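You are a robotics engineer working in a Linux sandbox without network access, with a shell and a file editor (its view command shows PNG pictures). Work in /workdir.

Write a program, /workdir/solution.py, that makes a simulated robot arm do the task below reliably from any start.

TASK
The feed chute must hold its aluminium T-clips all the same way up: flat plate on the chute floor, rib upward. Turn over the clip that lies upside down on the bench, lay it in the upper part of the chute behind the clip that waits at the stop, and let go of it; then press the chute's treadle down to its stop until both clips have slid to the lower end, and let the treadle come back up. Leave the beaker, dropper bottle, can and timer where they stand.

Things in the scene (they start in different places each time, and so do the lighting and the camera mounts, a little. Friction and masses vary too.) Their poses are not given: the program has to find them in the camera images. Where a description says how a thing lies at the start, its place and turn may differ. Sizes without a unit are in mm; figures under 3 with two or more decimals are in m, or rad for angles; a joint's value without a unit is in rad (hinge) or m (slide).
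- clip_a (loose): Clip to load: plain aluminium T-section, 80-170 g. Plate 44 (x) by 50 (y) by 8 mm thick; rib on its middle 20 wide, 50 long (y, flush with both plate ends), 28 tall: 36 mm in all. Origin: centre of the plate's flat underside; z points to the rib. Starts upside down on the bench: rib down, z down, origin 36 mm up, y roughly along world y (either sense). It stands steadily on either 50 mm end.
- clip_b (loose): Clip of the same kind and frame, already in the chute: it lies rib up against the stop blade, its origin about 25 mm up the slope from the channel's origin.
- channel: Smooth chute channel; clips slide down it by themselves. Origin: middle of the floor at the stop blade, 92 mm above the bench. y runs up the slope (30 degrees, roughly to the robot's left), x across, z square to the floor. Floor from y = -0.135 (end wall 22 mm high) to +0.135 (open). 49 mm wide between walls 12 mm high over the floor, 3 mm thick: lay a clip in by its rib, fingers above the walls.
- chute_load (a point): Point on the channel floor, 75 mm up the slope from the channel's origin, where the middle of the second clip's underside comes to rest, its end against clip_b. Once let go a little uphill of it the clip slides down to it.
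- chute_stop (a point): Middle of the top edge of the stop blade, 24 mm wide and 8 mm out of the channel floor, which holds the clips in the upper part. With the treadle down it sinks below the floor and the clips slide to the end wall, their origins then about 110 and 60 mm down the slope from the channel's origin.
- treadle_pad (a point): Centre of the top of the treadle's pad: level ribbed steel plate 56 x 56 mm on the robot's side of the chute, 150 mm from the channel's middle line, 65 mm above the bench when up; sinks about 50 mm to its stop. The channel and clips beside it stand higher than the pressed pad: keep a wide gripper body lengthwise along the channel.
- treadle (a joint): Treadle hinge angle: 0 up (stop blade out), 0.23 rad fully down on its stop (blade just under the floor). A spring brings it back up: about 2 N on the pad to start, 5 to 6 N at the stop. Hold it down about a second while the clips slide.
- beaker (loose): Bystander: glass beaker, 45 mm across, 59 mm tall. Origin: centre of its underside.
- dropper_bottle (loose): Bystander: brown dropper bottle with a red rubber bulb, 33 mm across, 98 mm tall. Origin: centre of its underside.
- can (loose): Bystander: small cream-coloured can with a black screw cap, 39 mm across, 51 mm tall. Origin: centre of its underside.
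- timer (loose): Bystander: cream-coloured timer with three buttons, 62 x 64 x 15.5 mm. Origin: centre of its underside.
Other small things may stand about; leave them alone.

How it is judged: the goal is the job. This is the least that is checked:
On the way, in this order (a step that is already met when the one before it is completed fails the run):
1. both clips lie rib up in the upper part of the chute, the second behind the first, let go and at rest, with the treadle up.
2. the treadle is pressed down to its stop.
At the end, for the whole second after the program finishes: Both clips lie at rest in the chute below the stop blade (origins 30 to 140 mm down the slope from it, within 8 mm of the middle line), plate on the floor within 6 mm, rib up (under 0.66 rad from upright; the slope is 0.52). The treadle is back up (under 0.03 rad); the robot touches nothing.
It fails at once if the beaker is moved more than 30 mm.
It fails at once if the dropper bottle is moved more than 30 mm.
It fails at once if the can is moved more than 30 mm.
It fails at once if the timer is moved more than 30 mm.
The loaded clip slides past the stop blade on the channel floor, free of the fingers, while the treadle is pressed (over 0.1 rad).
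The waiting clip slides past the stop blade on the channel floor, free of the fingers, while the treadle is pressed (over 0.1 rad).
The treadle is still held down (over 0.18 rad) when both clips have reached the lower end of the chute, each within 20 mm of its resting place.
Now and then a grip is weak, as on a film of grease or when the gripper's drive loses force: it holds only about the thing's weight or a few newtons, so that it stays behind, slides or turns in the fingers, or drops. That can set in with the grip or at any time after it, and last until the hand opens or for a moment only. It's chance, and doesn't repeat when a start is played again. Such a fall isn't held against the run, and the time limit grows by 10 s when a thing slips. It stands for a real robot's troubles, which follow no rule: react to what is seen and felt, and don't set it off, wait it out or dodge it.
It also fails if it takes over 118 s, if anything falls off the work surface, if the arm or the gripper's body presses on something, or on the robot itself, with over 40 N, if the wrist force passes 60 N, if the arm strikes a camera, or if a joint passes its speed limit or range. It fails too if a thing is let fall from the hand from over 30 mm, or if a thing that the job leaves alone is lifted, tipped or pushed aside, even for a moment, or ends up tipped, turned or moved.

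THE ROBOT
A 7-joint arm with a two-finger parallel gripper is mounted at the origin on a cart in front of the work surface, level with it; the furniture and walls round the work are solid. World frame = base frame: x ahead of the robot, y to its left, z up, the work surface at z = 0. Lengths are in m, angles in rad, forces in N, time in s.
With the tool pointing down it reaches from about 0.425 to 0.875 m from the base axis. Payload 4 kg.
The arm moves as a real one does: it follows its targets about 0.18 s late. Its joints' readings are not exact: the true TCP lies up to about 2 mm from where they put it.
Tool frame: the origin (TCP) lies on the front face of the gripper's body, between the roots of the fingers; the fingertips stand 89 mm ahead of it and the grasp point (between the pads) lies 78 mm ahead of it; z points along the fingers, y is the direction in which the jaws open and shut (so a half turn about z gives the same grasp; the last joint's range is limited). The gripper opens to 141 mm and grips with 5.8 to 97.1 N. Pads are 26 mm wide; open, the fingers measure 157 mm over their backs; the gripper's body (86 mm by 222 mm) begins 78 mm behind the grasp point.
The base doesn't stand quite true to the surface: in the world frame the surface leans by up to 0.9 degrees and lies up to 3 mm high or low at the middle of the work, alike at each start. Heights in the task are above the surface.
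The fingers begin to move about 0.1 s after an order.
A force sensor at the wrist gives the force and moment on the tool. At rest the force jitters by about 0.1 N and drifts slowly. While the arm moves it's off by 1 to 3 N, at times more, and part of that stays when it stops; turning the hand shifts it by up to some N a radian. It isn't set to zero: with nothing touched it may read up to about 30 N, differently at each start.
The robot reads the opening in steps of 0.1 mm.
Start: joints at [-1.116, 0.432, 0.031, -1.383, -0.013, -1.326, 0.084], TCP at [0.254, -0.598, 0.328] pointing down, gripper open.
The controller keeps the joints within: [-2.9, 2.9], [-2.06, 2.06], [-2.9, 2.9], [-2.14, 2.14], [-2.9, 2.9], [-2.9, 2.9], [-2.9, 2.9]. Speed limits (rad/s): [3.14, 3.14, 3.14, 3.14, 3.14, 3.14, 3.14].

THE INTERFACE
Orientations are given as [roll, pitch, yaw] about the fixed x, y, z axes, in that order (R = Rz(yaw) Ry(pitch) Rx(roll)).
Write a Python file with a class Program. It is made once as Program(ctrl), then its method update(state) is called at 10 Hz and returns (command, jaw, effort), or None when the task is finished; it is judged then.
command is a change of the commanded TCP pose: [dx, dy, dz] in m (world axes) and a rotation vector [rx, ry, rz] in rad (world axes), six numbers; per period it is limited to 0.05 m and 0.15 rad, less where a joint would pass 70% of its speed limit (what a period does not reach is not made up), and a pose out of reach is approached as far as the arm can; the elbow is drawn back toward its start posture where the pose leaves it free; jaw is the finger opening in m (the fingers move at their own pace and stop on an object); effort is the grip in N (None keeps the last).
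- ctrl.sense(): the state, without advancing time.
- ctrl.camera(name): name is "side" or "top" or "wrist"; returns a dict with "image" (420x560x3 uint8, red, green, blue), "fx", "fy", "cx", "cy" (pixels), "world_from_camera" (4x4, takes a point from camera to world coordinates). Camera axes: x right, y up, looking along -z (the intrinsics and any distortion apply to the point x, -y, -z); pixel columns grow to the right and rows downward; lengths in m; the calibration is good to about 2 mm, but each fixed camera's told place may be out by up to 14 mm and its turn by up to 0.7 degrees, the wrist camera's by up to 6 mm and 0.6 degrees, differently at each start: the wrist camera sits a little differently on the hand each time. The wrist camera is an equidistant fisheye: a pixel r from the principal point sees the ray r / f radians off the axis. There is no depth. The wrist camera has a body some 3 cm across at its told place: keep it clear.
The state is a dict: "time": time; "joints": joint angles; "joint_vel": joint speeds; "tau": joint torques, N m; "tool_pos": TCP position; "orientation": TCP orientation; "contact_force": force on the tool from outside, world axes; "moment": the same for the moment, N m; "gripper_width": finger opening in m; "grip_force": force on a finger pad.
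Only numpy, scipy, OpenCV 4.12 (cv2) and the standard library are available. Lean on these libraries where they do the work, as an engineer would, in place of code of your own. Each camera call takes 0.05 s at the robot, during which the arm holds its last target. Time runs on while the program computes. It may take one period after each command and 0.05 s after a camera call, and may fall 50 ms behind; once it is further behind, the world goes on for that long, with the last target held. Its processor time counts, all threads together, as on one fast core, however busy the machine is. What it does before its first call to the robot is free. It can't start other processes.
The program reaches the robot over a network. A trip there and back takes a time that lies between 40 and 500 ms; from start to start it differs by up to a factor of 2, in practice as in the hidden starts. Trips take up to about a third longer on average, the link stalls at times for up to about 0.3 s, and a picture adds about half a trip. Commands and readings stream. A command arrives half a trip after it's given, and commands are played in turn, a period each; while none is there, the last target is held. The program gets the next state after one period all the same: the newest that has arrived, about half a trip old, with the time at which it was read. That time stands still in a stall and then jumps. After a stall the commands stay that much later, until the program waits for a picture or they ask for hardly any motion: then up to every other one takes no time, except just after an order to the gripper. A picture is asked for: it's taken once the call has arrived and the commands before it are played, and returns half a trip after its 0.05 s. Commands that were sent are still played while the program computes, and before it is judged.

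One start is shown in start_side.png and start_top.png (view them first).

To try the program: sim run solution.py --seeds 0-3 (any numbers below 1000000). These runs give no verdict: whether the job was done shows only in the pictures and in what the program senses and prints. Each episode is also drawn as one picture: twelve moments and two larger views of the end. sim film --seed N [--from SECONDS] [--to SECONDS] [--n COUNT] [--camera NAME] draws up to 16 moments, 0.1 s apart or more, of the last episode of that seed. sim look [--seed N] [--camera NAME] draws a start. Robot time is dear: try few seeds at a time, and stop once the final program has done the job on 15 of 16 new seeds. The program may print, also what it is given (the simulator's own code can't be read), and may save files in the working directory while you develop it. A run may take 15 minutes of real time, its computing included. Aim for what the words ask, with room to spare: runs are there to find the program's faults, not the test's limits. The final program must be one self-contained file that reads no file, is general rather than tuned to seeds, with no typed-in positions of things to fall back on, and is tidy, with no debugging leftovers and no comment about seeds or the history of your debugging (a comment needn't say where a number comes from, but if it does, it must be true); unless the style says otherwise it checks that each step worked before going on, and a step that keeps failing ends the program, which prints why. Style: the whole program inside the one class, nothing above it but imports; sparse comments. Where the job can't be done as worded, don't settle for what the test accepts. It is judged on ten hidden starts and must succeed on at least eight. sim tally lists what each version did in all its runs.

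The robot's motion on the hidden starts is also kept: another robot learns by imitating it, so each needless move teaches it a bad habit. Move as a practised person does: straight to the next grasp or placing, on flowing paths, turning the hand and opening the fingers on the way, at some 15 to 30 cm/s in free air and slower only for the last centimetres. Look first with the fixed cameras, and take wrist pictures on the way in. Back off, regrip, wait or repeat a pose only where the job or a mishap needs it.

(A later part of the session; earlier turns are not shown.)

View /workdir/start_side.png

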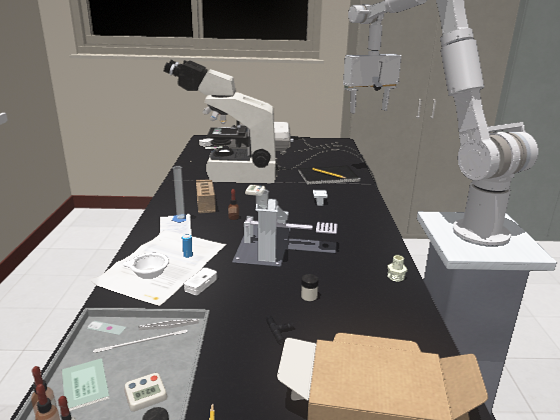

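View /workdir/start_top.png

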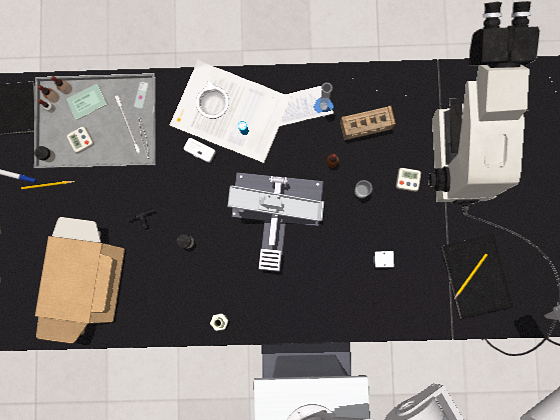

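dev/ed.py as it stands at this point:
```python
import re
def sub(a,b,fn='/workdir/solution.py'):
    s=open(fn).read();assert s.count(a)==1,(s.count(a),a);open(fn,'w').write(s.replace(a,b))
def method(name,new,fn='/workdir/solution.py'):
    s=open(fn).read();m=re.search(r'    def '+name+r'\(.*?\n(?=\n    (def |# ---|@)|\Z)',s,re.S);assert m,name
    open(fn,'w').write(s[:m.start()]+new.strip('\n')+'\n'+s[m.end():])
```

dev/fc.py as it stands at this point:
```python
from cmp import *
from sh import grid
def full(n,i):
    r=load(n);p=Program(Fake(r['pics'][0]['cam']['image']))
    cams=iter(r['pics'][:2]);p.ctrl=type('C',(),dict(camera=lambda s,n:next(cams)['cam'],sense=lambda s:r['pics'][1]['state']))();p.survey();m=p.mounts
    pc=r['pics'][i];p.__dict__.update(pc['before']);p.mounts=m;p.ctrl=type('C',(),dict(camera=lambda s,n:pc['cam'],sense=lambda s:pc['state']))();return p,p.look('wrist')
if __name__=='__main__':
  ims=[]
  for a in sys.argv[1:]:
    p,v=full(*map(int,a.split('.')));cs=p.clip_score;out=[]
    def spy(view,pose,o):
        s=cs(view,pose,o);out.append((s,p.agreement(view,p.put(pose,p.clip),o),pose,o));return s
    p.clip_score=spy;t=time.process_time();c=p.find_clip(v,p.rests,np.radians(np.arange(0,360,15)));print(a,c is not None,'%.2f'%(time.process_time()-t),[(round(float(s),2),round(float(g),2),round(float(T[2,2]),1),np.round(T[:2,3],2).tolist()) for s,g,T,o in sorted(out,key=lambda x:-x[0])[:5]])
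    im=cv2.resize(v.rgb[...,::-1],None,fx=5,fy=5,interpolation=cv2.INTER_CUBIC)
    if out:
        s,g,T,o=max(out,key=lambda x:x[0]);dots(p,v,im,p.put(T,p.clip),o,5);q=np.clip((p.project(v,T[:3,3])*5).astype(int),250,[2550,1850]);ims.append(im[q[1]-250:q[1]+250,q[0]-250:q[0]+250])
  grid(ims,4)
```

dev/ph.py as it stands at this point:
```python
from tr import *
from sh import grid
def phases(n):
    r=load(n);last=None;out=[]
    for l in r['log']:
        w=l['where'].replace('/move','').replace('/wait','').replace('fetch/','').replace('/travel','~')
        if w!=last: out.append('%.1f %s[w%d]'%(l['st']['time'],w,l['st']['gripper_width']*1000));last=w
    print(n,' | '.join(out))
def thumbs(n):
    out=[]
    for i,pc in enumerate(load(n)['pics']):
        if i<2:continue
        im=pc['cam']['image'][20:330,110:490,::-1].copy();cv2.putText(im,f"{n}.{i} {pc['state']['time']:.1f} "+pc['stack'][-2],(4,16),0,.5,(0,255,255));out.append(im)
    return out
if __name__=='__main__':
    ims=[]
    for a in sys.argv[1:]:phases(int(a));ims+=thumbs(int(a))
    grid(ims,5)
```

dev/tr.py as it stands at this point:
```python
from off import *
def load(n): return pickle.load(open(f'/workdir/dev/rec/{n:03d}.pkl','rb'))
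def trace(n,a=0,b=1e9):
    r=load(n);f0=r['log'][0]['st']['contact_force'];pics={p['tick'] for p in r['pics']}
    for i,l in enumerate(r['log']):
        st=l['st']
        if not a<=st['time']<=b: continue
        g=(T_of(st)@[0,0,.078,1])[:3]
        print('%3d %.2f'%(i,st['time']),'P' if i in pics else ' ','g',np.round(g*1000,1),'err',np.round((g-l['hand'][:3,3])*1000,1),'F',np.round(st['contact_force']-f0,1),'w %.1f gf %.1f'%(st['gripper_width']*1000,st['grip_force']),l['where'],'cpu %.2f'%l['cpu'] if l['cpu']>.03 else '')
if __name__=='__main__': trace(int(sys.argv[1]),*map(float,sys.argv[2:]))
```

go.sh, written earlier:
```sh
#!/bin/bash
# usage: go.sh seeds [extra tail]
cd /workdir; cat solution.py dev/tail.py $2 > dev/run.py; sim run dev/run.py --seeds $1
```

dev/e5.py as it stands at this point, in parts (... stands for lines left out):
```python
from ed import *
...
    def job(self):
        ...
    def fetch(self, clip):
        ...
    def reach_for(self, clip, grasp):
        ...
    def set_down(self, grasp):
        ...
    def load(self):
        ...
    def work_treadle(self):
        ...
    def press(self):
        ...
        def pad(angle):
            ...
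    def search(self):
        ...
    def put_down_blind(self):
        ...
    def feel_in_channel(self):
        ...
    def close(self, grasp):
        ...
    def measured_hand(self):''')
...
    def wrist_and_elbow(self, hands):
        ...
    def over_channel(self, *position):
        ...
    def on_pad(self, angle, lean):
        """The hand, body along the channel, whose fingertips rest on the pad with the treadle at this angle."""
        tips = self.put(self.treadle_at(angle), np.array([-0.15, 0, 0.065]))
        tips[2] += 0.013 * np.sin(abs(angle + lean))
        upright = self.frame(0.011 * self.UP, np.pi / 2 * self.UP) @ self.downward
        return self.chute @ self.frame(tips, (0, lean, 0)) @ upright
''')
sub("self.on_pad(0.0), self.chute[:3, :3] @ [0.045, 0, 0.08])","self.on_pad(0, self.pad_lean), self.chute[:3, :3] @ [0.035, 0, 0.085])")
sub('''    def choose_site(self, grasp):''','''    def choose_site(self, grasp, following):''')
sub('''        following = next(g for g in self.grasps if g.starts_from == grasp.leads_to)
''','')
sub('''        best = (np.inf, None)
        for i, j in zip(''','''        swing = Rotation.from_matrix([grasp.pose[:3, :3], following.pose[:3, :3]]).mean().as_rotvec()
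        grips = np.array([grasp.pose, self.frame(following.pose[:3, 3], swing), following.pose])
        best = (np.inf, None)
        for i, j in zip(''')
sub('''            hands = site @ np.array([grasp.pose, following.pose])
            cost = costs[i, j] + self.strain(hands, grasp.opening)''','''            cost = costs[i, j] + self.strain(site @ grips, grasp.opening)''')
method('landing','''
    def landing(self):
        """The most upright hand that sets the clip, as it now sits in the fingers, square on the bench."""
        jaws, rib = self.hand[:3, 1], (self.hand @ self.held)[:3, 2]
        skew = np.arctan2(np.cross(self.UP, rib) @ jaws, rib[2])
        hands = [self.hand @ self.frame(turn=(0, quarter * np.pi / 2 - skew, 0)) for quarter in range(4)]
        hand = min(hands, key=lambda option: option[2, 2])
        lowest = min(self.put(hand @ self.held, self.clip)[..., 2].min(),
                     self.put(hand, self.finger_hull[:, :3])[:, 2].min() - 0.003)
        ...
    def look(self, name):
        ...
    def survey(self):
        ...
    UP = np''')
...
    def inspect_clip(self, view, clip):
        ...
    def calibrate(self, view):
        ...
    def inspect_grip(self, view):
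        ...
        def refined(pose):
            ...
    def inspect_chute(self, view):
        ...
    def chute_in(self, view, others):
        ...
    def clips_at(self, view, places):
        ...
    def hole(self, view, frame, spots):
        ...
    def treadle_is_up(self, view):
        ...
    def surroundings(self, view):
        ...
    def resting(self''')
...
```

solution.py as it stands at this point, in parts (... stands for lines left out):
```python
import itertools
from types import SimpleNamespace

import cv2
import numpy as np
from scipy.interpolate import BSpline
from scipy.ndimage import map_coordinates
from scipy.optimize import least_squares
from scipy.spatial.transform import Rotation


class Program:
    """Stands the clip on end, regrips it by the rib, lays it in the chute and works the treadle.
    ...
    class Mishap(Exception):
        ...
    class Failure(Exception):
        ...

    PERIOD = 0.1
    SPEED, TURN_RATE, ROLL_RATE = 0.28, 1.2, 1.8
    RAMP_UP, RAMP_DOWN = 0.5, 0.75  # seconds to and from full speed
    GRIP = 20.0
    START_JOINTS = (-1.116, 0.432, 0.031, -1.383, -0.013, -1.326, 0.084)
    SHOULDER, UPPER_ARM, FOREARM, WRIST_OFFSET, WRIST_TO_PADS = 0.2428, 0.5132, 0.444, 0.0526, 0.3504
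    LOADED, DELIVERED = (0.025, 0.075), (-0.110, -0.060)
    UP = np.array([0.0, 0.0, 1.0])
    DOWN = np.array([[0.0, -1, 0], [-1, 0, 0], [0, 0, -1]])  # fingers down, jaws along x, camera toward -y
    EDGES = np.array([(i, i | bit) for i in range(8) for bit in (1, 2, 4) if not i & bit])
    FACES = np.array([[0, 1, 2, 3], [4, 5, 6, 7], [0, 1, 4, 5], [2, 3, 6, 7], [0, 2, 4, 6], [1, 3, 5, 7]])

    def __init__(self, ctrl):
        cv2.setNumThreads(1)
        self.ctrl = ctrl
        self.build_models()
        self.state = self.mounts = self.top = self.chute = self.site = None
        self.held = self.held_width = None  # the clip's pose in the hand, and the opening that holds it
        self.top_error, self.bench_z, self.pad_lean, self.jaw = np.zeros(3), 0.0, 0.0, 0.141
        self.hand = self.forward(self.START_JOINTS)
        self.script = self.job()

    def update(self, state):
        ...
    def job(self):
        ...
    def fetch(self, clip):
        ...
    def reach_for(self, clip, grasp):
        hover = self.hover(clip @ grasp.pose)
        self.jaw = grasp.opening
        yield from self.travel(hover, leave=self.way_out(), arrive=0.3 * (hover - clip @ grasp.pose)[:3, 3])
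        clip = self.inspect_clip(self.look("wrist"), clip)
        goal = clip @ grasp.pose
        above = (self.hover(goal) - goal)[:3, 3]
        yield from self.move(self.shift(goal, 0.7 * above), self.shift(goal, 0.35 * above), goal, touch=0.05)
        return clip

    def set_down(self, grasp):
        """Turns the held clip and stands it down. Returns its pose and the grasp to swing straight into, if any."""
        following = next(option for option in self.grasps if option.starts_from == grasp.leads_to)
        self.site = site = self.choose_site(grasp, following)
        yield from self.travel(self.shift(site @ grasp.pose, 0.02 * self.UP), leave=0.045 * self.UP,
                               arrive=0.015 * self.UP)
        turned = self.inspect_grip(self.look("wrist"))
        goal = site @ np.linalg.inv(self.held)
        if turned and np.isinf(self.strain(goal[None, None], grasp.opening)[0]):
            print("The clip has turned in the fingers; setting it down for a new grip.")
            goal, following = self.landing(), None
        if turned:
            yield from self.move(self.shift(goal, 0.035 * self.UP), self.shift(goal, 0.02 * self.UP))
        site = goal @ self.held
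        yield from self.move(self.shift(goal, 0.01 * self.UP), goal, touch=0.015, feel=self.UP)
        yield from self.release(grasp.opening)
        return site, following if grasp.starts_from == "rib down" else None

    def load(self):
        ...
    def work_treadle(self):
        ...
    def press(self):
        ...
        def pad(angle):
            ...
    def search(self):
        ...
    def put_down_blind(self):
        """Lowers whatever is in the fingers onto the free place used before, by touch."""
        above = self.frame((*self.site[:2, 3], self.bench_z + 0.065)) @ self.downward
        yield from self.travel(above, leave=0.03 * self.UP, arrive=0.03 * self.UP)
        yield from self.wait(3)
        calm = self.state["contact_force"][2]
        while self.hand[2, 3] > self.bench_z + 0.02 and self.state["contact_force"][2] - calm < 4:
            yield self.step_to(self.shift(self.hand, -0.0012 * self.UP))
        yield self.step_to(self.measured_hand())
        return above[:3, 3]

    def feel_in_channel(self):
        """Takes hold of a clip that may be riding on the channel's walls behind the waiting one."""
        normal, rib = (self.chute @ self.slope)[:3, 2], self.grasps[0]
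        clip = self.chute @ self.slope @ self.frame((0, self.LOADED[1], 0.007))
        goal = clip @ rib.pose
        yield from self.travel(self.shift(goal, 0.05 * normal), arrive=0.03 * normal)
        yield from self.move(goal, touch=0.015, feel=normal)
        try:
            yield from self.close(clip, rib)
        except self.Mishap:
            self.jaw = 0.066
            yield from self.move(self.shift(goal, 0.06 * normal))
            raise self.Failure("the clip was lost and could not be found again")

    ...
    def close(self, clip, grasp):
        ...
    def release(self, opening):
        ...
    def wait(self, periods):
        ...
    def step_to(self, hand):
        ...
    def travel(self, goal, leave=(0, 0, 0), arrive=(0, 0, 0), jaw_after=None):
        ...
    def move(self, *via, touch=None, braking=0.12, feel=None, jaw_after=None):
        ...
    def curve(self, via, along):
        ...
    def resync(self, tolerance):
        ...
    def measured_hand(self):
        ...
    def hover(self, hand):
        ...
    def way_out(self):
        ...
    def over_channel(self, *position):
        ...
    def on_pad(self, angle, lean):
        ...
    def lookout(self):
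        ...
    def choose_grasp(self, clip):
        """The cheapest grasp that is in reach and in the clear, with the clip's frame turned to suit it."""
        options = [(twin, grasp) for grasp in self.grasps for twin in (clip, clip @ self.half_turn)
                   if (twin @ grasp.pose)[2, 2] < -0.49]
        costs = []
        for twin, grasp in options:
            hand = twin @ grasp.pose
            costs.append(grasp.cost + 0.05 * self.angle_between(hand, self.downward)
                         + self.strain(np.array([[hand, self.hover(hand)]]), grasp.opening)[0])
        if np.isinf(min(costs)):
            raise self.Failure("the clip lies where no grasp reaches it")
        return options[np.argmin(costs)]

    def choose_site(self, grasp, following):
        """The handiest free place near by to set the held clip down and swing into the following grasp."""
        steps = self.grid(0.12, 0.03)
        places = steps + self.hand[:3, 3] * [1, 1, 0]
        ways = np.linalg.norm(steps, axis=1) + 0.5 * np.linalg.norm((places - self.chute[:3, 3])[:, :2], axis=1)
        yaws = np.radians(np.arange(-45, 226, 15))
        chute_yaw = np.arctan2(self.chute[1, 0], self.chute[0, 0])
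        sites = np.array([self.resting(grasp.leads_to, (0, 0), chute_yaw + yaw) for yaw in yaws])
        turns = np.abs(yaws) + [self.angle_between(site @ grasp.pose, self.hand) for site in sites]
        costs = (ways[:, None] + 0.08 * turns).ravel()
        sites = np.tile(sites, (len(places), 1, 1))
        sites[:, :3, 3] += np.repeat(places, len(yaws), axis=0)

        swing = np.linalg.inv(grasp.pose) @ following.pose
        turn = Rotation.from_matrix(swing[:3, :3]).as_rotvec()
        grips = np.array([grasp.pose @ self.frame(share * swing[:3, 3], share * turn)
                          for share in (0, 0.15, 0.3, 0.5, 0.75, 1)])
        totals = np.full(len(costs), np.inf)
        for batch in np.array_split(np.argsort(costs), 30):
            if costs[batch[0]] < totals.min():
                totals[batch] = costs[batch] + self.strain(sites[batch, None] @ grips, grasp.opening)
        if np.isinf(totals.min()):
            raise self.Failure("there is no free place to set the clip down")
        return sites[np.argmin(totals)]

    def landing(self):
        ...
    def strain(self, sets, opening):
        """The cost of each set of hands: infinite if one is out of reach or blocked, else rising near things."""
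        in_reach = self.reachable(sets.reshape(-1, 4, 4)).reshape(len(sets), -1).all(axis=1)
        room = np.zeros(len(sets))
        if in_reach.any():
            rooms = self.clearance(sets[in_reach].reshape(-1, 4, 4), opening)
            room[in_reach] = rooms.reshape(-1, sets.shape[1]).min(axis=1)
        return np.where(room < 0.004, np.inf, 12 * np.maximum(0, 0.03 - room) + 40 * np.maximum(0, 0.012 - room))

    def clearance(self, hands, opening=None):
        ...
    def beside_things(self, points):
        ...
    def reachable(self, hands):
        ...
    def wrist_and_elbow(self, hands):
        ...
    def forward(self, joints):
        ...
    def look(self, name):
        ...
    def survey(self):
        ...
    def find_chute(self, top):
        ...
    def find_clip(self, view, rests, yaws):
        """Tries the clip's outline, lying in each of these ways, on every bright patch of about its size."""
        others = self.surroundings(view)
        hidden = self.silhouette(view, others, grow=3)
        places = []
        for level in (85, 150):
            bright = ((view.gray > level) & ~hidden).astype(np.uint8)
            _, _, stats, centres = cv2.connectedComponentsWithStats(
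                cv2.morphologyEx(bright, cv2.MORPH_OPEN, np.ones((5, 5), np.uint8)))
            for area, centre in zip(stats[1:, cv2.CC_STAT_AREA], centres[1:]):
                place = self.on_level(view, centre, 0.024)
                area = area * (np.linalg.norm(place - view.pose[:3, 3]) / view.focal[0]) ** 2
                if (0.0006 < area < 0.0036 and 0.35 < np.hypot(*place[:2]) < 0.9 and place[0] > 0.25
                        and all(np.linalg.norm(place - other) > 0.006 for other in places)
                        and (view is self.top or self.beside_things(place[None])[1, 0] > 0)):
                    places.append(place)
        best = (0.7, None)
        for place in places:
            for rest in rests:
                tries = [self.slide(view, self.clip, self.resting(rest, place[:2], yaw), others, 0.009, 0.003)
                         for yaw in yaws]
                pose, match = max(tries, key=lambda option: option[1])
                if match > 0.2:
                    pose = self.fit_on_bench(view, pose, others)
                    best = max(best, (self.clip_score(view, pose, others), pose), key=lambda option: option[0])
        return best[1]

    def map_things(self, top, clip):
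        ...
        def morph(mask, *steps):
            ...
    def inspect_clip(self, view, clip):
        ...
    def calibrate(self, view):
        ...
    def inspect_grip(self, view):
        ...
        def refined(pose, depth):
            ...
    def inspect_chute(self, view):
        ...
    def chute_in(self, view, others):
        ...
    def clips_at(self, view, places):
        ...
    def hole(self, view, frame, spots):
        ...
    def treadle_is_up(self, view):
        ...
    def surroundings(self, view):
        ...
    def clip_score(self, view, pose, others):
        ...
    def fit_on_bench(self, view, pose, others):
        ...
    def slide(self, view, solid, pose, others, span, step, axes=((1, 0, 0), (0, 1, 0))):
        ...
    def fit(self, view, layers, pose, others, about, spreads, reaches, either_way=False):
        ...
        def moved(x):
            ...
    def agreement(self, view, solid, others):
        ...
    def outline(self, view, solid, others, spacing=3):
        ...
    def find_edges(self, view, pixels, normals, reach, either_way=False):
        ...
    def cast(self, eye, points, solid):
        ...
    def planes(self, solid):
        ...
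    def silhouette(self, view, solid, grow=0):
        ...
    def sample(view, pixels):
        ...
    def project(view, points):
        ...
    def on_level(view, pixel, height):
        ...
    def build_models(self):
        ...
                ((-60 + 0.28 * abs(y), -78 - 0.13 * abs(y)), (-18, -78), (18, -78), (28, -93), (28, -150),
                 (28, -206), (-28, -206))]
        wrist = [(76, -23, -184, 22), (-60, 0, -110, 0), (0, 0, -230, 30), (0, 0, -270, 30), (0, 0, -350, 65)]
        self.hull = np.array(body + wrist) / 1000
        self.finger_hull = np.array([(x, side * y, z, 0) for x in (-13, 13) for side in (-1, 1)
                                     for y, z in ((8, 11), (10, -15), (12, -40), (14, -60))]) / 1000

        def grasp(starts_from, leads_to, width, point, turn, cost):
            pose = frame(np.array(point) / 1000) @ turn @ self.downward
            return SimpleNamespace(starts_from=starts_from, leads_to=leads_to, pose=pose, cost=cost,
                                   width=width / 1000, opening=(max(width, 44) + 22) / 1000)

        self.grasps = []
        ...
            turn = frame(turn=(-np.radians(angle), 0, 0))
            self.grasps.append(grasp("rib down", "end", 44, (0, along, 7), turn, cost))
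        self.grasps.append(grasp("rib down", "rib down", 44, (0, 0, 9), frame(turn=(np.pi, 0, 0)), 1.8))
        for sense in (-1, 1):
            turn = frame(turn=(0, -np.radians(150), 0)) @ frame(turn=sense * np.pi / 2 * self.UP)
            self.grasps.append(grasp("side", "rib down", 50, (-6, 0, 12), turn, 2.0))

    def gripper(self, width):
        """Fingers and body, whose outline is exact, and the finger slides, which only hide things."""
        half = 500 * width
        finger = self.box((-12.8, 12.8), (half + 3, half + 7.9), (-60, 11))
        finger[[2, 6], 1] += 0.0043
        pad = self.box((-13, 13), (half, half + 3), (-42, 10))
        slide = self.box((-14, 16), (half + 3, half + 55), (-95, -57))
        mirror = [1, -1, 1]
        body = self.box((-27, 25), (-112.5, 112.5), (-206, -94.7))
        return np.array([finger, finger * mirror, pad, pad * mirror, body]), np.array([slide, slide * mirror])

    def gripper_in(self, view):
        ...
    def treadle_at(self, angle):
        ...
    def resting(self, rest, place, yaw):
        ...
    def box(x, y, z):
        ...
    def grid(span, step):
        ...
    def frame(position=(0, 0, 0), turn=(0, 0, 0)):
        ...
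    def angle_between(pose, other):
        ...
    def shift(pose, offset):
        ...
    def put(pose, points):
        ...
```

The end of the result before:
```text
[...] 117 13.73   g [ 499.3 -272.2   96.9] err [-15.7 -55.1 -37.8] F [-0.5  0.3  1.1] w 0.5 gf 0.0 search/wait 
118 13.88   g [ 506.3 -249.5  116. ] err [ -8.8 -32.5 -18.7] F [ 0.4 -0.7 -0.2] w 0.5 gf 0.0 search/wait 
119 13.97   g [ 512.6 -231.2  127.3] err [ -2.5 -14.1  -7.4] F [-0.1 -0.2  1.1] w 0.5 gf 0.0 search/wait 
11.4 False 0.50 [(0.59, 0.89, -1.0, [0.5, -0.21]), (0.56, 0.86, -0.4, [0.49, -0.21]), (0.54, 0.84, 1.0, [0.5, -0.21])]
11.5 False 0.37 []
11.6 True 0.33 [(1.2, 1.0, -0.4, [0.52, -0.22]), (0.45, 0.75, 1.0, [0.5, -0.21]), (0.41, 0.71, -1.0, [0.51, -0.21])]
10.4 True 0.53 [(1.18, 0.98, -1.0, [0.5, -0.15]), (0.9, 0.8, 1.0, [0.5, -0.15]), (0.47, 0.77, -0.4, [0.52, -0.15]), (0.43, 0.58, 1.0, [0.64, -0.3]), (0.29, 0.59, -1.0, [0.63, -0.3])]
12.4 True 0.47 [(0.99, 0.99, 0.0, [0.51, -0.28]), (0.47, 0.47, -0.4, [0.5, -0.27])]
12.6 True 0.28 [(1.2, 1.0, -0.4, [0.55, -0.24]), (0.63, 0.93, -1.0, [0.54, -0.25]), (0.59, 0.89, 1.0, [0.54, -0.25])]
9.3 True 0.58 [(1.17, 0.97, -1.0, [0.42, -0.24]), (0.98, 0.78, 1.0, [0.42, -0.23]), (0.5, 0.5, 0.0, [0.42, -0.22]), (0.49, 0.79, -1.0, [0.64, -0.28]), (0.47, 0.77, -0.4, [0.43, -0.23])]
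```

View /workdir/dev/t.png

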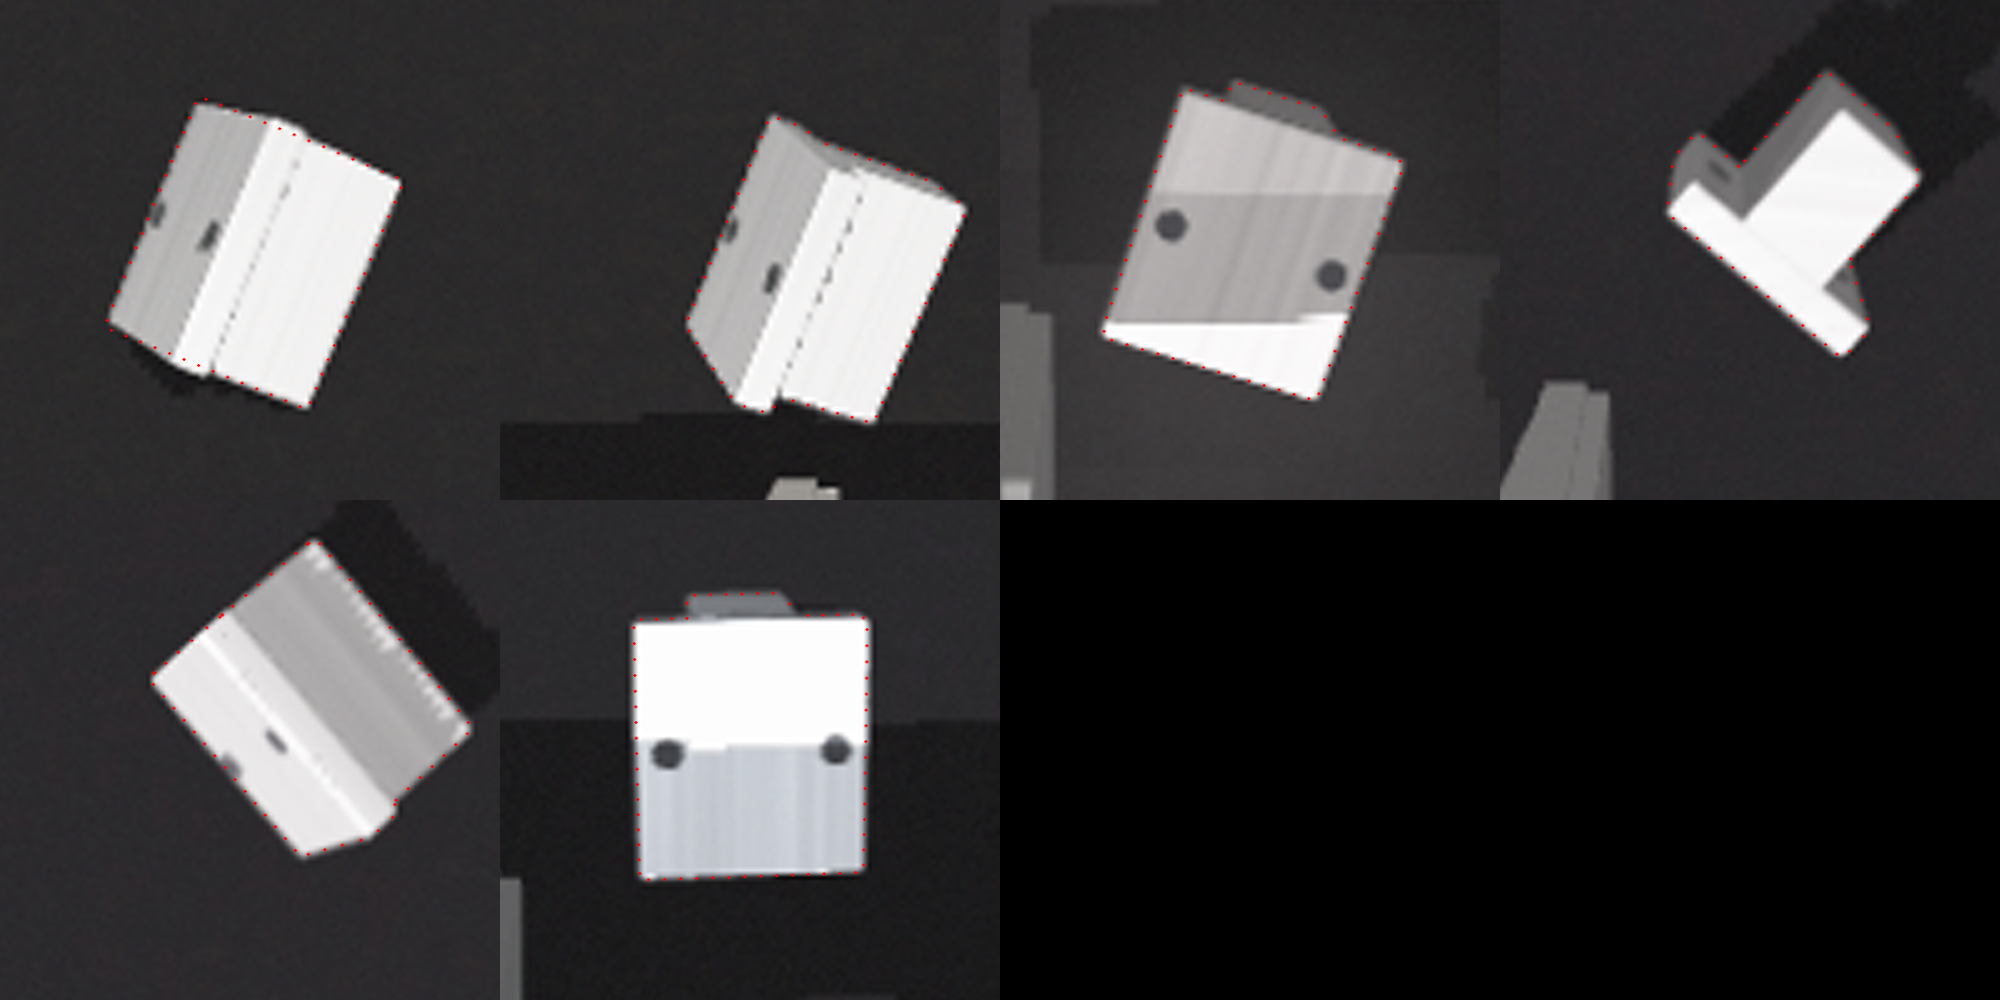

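```bash
cd /workdir/dev; export OMP_NUM_THREADS=1; cat > e11.py <<'E'
from ed import *
sub('''                tries = [self.slide(view, self.clip, self.resting(rest, place[:2], yaw), others, 0.009, 0.003)
                         for yaw in yaws]
                pose, match = max(tries, key=lambda option: option[1])
                if match > 0.2:
                    pose = self.fit_on_bench(view, pose, others)
''','''                poses, matches = zip(*(self.slide(view, self.clip, self.resting(rest, place[:2], yaw), others,
                                                  0.009, 0.003) for yaw in yaws))
                peaks = np.flatnonzero(matches >= np.maximum(maximum_filter1d(matches, 3), max(0.2, max(matches) - 0.06)))
                for peak in peaks:
                    pose = self.fit_on_bench(view, poses[peak], others)
''')
sub('''                peaks = np.flatnonzero(matches >= np.maximum(maximum_filter1d(matches, 3), max(0.2, max(matches) - 0.06)))
                for peak in peaks:
''','''                good = max(0.2, max(matches) - 0.06)
                for peak in np.flatnonzero(matches >= np.maximum(maximum_filter1d(matches, 3), good)):
''')
sub("import map_coordinates","import map_coordinates, maximum_filter1d")
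sub('''        if np.isinf(min(costs)):
            raise self.Failure("the clip lies where no grasp reaches it")
        return options[np.argmin(costs)]
''','''        best = (np.inf, None)
        for index in np.argsort(costs)[:4]:
            twin, grasp = options[index]
            if costs[index] + 0.2 < best[0]:
                onward = self.choose_site(twin @ grasp.pose, grasp)[0] if grasp.leads_to else 0.0
                best = min(best, (costs[index] + onward, options[index]), key=lambda option: option[0])
        if best[1] is None:
            raise self.Failure("the clip lies where no grasp reaches it")
        return best[1]
''')
sub('''    def choose_site(self, grasp, following):
        """The handiest free place near by to set the held clip down and swing into the following grasp."""
''','''    def choose_site(self, hand, grasp):
        """The cost and pose of the handiest free place near by to set the clip down and take the next grasp."""
''')
sub("steps + self.hand[:3, 3] * [1, 1, 0]","steps + hand[:3, 3] * [1, 1, 0]")
sub("self.angle_between(site @ grasp.pose, self.hand) for","self.angle_between(site @ grasp.pose, hand) for")
sub("np.linalg.inv(grasp.pose) @ following.pose","np.linalg.inv(grasp.pose) @ self.usual_grasp[grasp.leads_to].pose")
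sub('''        if np.isinf(totals.min()):
            raise self.Failure("there is no free place to set the clip down")
        return sites[np.argmin(totals)]
''','''        return totals.min(), sites[np.argmin(totals)]
''')
sub('''        following = next(option for option in self.grasps if option.starts_from == grasp.leads_to)
        self.site = site = self.choose_site(grasp, following)
''','''        cost, site = self.choose_site(self.hand, grasp)
        if np.isinf(cost):
            yield from self.release(grasp.opening)
            raise self.Failure("there is no free place to set the clip down")
        self.site = site
        following = self.usual_grasp[grasp.leads_to] if grasp.width == self.PLATE else None
''')
sub('''        return site, following if grasp.starts_from == "rib down" else None
''','''        return site, following
''')
sub("normal, rib = (self.chute @ self.slope)[:3, 2], self.grasps[0]",'normal, rib = (self.chute @ self.slope)[:3, 2], self.usual_grasp["end"]')
sub("    LOADED, DELIVERED","    RIB, PLATE, LENGTH = 0.02, 0.044, 0.05\n    LOADED, DELIVERED")
s=open('/workdir/solution.py').read();a=s.index("        def grasp(starts_from");b=s.index("    def gripper(self")
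s=s[:a]+'''    def build_grasps(self):
        """Hands in the clip's frame; `leads_to` is how the clip is then set down, or None for the chute."""
        def grasp(leads_to, width, point, turn, cost, roll=0):
            pose = (self.frame(np.array(point) / 1000, np.radians(turn)) @ self.frame(turn=np.radians(roll) * self.UP)
                    @ self.downward)
            return SimpleNamespace(leads_to=leads_to, width=width, opening=max(width, self.PLATE) + 0.022,
                                   pose=pose, cost=cost)

        # On the rib the fingertips stay 14.5 mm above the plate's underside, and so above the channel's walls.
        on_rib = [grasp(None, self.RIB, (0, 11 * np.sin(angle), 14.5 + 11 * np.cos(angle) + 13 * np.sin(angle)),
                        (-np.degrees(angle), 0, 0), 0.08 * rank)
                  for rank, angle in enumerate(np.radians([45, 60, 30, 75, 10]))]
        on_plate = [grasp("end", self.PLATE, (0, along, 7), (-angle, 0, 0), cost) for angle, along, cost in
                    ((135, 4, 1.0), (143, 7, 1.1), (127, 4, 1.1), (150, 11, 1.25), (156, 14, 1.4))]
        to_shift = [grasp("rib down", self.PLATE, (0, 0, 9), (180, 0, 0), 1.8)]
        on_ends = [grasp("rib down", self.LENGTH, (-6, 0, 12), (0, -150, 0), 2.0, roll) for roll in (-90, 90)]
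        self.grasps = on_rib + on_plate + to_shift + on_ends
        self.usual_grasp = {"end": on_rib[0], "rib down": on_plate[0]}

'''+s[b:]
open('/workdir/solution.py','w').write(s)
sub("        self.build_models()\n","        self.build_models()\n        self.build_grasps()\n")
sub("40 * np.maximum(0, 0.012 - room)","80 * np.maximum(0, 0.014 - room)")
sub('''goal, touch=0.05)
''','''goal, touch=0.03)
        yield from self.wait(1)
''')
sub("self.bench_z + 0.065))","self.bench_z + 0.08))")
sub("-0.0012 * self.UP","-0.0015 * self.UP")
E
python3 e11.py; python3 fc.py 11.4 11.5 11.6 10.4 12.4 12.6 9.3;  python3 dry.py 0 72 > dry.txt; awk '{for(i=1;i<=NF;i++){if($i=="elbow")e=$(i+1);if($i=="room")r=$(i+1);if($i=="cpu")c=$(i+1);if($i=="yaw")y=$(i+1)}; if(e>2.08||r<0.016||c>0.2||y>20||$3~/\[1/||NF<10)print}' dry.txt; cut -d' ' -f3 dry.txt | sort | uniq -c
rm -rf slots; mkdir slots; echo "[('load/move',1),('load/move',13),('load/travel',19)]" > faults.txt; ./go.sh 13-15 dev/fault.py
```

```text
11.4 True 0.47 [(1.2, 1.0, -0.4, [0.52, -0.22]), (0.59, 0.89, -1.0, [0.5, -0.21]), (0.59, 0.89, -1.0, [0.5, -0.21]), (0.56, 0.86, -0.4, [0.49, -0.21]), (0.54, 0.84, 1.0, [0.5, -0.21])]
11.5 False 0.34 []
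11.6 True 0.30 [(1.2, 1.0, -0.4, [0.52, -0.22]), (0.45, 0.75, 1.0, [0.5, -0.21]), (0.45, 0.75, 1.0, [0.5, -0.21]), (0.41, 0.71, -0.4, [0.49, -0.21]), (0.41, 0.71, -1.0, [0.51, -0.21])]
10.4 True 0.59 [(1.18, 0.98, -1.0, [0.5, -0.15]), (1.18, 0.98, -1.0, [0.5, -0.15]), (0.9, 0.8, 1.0, [0.5, -0.15]), (0.9, 0.8, 1.0, [0.5, -0.15]), (0.47, 0.77, -0.4, [0.52, -0.15])]
12.4 True 0.44 [(0.99, 0.99, 0.0, [0.51, -0.28]), (0.47, 0.47, -0.4, [0.5, -0.27])]
12.6 True 0.31 [(1.2, 1.0, -0.4, [0.55, -0.24]), (0.63, 0.93, -1.0, [0.54, -0.25]), (0.63, 0.93, -1.0, [0.54, -0.25]), (0.59, 0.89, 1.0, [0.54, -0.25]), (0.59, 0.89, 1.0, [0.54, -0.25])]
9.3 True 0.61 [(1.17, 0.97, -1.0, [0.42, -0.24]), (1.17, 0.97, -1.0, [0.42, -0.24]), (0.98, 0.78, 1.0, [0.42, -0.23]), (0.98, 0.78, 1.0, [0.42, -0.23]), (0.67, 0.67, -0.4, [0.41, -0.24])]
1 grasps [10, 5, 0] site yaw  -30 T 22.7 elbow 2.04 bend 0.74..1.47 roll -0.01..2.65 droll 0.17 room 0.031 lean 0.06 cpu 0.03 
18 grasps [10, 5, 0] site yaw    0 T 22.7 elbow 2.03 bend 0.75..1.36 roll 0.09..2.60 droll 0.18 room 0.030 lean 0.06 cpu 0.05 
26 grasps [8, 0] site yaw  134 T 20.5 elbow 2.03 bend 0.70..1.45 roll -2.66..2.11 droll 0.18 room 0.026 lean 0.12 cpu 0.09 
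41 grasps [9, 0] site yaw  150 T 20.4 elbow 2.00 bend 0.61..1.48 roll -2.61..2.15 droll 0.18 room 0.032 lean 0.00 cpu 0.07 
44 grasps [5, 0] site yaw  -29 T 19.5 elbow 2.04 bend 0.79..1.68 roll 0.09..2.57 droll 0.18 room 0.014 lean 0.08 cpu 0.04 
45 grasps [10, 5, 0] site yaw  -30 T 22.8 elbow 2.03 bend 0.72..1.39 roll -0.01..2.63 droll 0.17 room 0.028 lean 0.08 cpu 0.04 
53 grasps [7, 0] site yaw  -14 T 18.7 elbow 2.20 bend 0.55..1.35 roll 0.09..2.57 droll 0.18 room 0.043 lean 0.00 cpu 0.02 
55 grasps [10, 5, 0] site yaw    0 T 22.9 elbow 2.04 bend 0.74..1.45 roll 0.09..2.63 droll 0.18 room 0.047 lean 0.00 cpu 0.03 
56 grasps [5, 0] site yaw  -29 T 21.0 elbow 2.01 bend 0.73..1.32 roll -0.83..2.56 droll 0.18 room 0.015 lean 0.00 cpu 0.05 
67 grasps [7, 0] site yaw  -29 T 18.8 elbow 2.03 bend 0.74..1.51 roll 0.09..2.58 droll 0.17 room 0.011 lean 0.12 cpu 0.11 
68 grasps [10, 5, 0] site yaw  -14 T 22.8 elbow 1.99 bend 0.73..1.36 roll 0.09..2.65 droll 0.18 room 0.034 lean 0.00 cpu 0.03 
70 grasps [10, 5, 0] site yaw  -30 T 22.4 elbow 2.03 bend 0.74..1.40 roll 0.09..2.66 droll 0.18 room 0.032 lean 0.10 cpu 0.03 
      6 [10,
     46 [5,
      9 [6,
      2 [7,
      6 [8,
      3 [9,
seed 13: ran (18.52 s, 0.72 s of it while the program computed)
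  peaks (forces smoothed over 0.04 s; joint_speed as a share of its limit): {'wrist_N': 4.37, 'joint_speed': 0.49}
  printed:
    fault load/travel 19
    drop at 13.5 [0.581 0.143 0.21 ]
    Recovering: the clip is not seen in the fingers
    Stopped: the clip lies where no grasp reaches it
    rec 13
seed 14: ran (46.58 s, 1.93 s of it while the program computed)
  peaks (forces smoothed over 0.04 s; joint_speed as a share of its limit): {'wrist_N': 10.13, 'joint_speed': 0.46}
  printed:
    fault load/move 1
    Recovering: the clip slipped out of the fingers
    drop at 28.8 [0.589 0.03  0.193]
    Recovering: the clip slipped out of the fingers
    Stopped: the clip was lost and could not be found again
    rec 15
seed 15: ran (25.33 s, 0.28 s of it while the program computed)
  peaks (forces smoothed over 0.04 s; joint_speed as a share of its limit): {'wrist_N': 23.48, 'joint_speed': 0.52}
  printed:
    fault load/move 13
    drop at 16.1 [0.597 0.126 0.176]
    Done: both clips lie at the lower end and the treadle is up.
    rec 14
seed 13 drawn, picture: /workdir/pics/film_18_13.png
seed 14 drawn, picture: /workdir/pics/film_18_14.png
seed 15 drawn, picture: /workdir/pics/film_18_15.png
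3 run
```

```bash
cd /workdir/dev; export OMP_NUM_THREADS=1; python3 ph.py 13 15; python3 tr.py 13 13.2 15
```

View /workdir/dev/t.png

```text
13 0.0 reach_for~[w140] | 3.4 reach_for[w66] | 4.9 close[w66] | 5.4 set_down~[w43] | 7.4 set_down[w43] | 8.6 set_down/release[w43] | 8.8 fetch[w43] | 10.9 close[w66] | 11.7 load~[w19] | 14.1 search[w26] | 15.4 search/release[w0] | 15.6 search~[w0] | 16.5 end[w66]
15 0.0 reach_for~[w140] | 4.3 reach_for[w66] | 5.9 close[w66] | 6.7 set_down~[w43] | 7.5 search[w35] | 8.1 search/release[w0] | 8.3 search~[w0] | 11.0 reach_for~[w66] | 12.8 reach_for[w66] | 14.4 close[w66] | 15.1 set_down~[w43] | 16.1 set_down[w43] | 17.6 set_down/release[w43] | 17.8 fetch[w43] | 19.4 close[w66] | 20.1 set_down~[w43] | 22.2 set_down[w43] | 23.7 set_down/release[w43] | 23.8 fetch[w43] | 25.9 close[w66] | 26.7 load~[w19] | 28.8 load[w19] | 30.5 search[w4] | 31.1 search/release[w0] | 31.3 search~[w0] | 39.8 search/feel_in_channel~[w66] | 42.1 search/feel_in_channel[w66] | 43.2 search/feel_in_channel/close[w66] | 44.1 search/feel_in_channel[w15] | 45.0 end[w46]
117 13.23   g [532.8  -2.4 164.4] err [-32.8 -92.6 -36.4] F [ 0.7  0.8 -1.2] w 19.9 gf 19.8 load/travel/move 
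118 13.32   g [537.1  12.8 170.7] err [-34.3 -97.4 -35. ] F [-0.3  0.1 -1.6] w 19.9 gf 19.8 load/travel/move 
119 13.43   g [543.4  33.1 179. ] err [-33.2 -94.9 -30.1] F [ 0.6 -1.1 -2.6] w 19.9 gf 19.8 load/travel/move 
120 13.51   g [547.8  48.9 186.5] err [-33.2 -94.4 -23.8] F [-0.7 -0.9 -0.9] w 19.9 gf 19.8 load/travel/move 
121 13.51   g [547.8  48.9 186.5] err [ -36.8 -107.1  -23.1] F [-0.7 -0.9 -0.9] w 19.9 gf 19.8 load/travel/move 
122 13.74   g [561.3  96.2 201.8] err [-26.1 -69.4  -4.7] F [ 2.2 -0.3 -0.8] w 19.9 gf 19.8 load/travel/move 
123 13.82   g [565.7 110.5 204.5] err [-23.4 -60.9   3.6] F [ 1.5  3.7 -0.7] w 19.9 gf 19.8 load/travel/move 
124 13.93   g [566.5 113.  206.9] err [-23.2 -60.1  11.4] F [-2.7 -0.8 -0.2] w 19.9 gf 19.8 load/travel/move 
125 14.03   g [571.2 115.5 208.8] err [-18.4 -57.8  16.1] F [ 1.2 -5.4 -0.3] w 21.0 gf 0.0 load/travel/move 
126 14.13 P g [577.  132.9 210.7] err [-12.7 -40.4  17.9] F [ 1.9  0.8 -1.1] w 26.9 gf 0.0 search/wait cpu 0.17
127 14.87   g [588.5 172.8 192.8] err [-1.2 -0.5  0.1] F [0.1 0.2 0. ] w 0.5 gf 0.0 search/wait 
128 14.97   g [588.9 173.  192.6] err [-0.8 -0.4 -0.1] F [0.3 0.3 0.1] w 0.5 gf 0.0 search/wait
```

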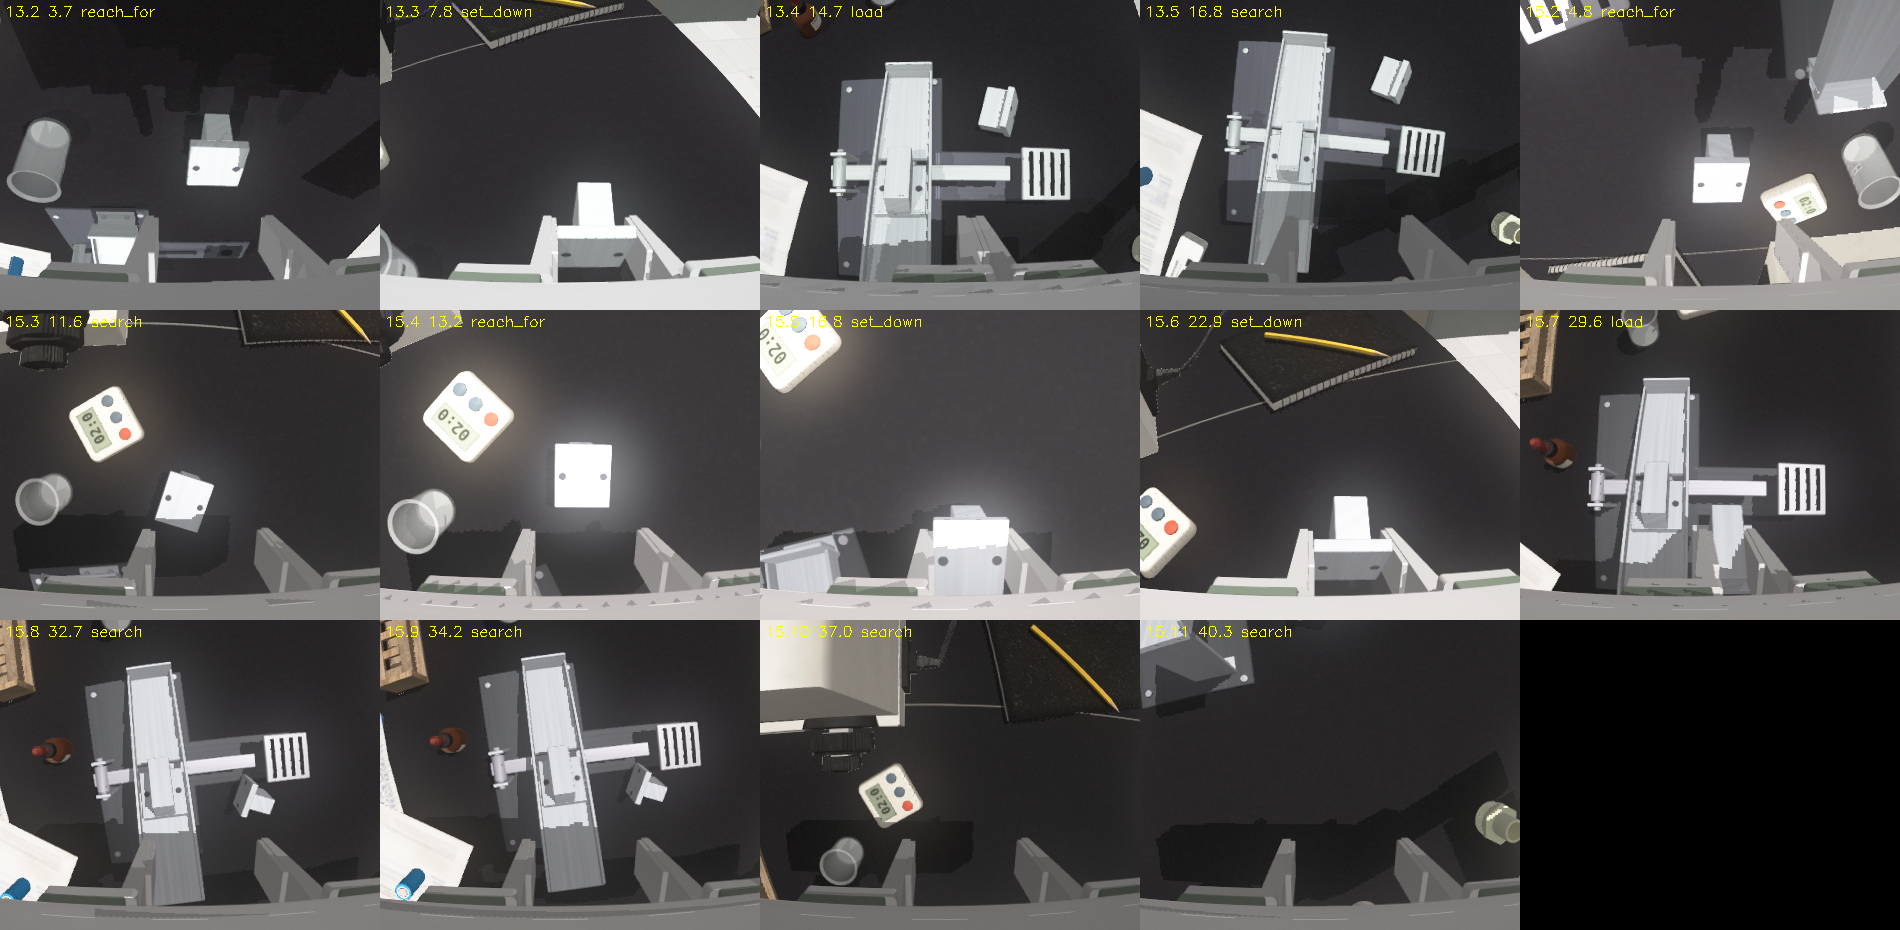

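```bash
cd /workdir/dev; export OMP_NUM_THREADS=1; python3 fc.py 15.8 15.9 13.5; python3 - <<'E'
from fc import *
p,v=full(15,8);o=p.surroundings(v);hid=p.silhouette(v,o,grow=3)
for level in (85,150):
    b=((v.gray>level)&~hid).astype(np.uint8);_,_,st,c=cv2.connectedComponentsWithStats(cv2.morphologyEx(b,cv2.MORPH_OPEN,np.ones((5,5),np.uint8)))
    for a,cc in zip(st[1:,4],c[1:]):
        pl=p.on_level(v,cc,.024)
        if abs(cc[0]-365)<40 and abs(cc[1]-195)<40:print(level,cc,a*(np.linalg.norm(pl-v.pose[:3,3])/v.focal[0])**2,pl,p.beside_things(pl[None]).ravel(),p.bench_z,[round(max(p.slide(v,p.clip,p.resting(r,pl[:2],y),o,.009,.003)[1] for y in np.radians(np.arange(0,360,15))),2) for r in p.rests])
E
```

View /workdir/dev/t.png

```text
15.8 False 1.34 [(0.63, 0.63, 0.0, [0.54, 0.02]), (0.63, 0.63, 0.0, [0.54, 0.02])]
15.9 False 0.77 [(0.64, 0.64, 0.0, [0.54, 0.02])]
13.5 True 1.40 [(0.99, 0.99, -0.4, [0.49, 0.05]), (0.67, 0.72, -1.0, [0.5, 0.04]), (0.67, 0.72, -1.0, [0.5, 0.04]), (0.58, 0.58, 0.0, [0.49, 0.06]), (0.46, 0.76, 1.0, [0.5, 0.04])]
85 [325.4251 178.7984] 0.0005984422410969589 [0.5729 0.002  0.024 ] [0.1907 0.1782 0.1907 0.2097 0.307 ] -0.003785085618518619 [np.float32(0.07), np.float32(0.07), np.float32(0.05), np.float32(0.06)]
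85 [362.8487 198.0318] 0.001805071809597988 [0.5223 0.0261 0.024 ] [0.1941 0.221  0.2458 0.248  0.3463] -0.003785085618518619 [np.float32(0.15), np.float32(0.22), np.float32(0.14), np.float32(0.16)]
150 [366.963 201.963] 0.0009514940446882823 [0.5164 0.0312 0.024 ] [0.1896 0.224  0.2526 0.2525 0.3509] -0.003785085618518619 [np.float32(0.14), np.float32(0.22), np.float32(0.14), np.float32(0.18)]
```

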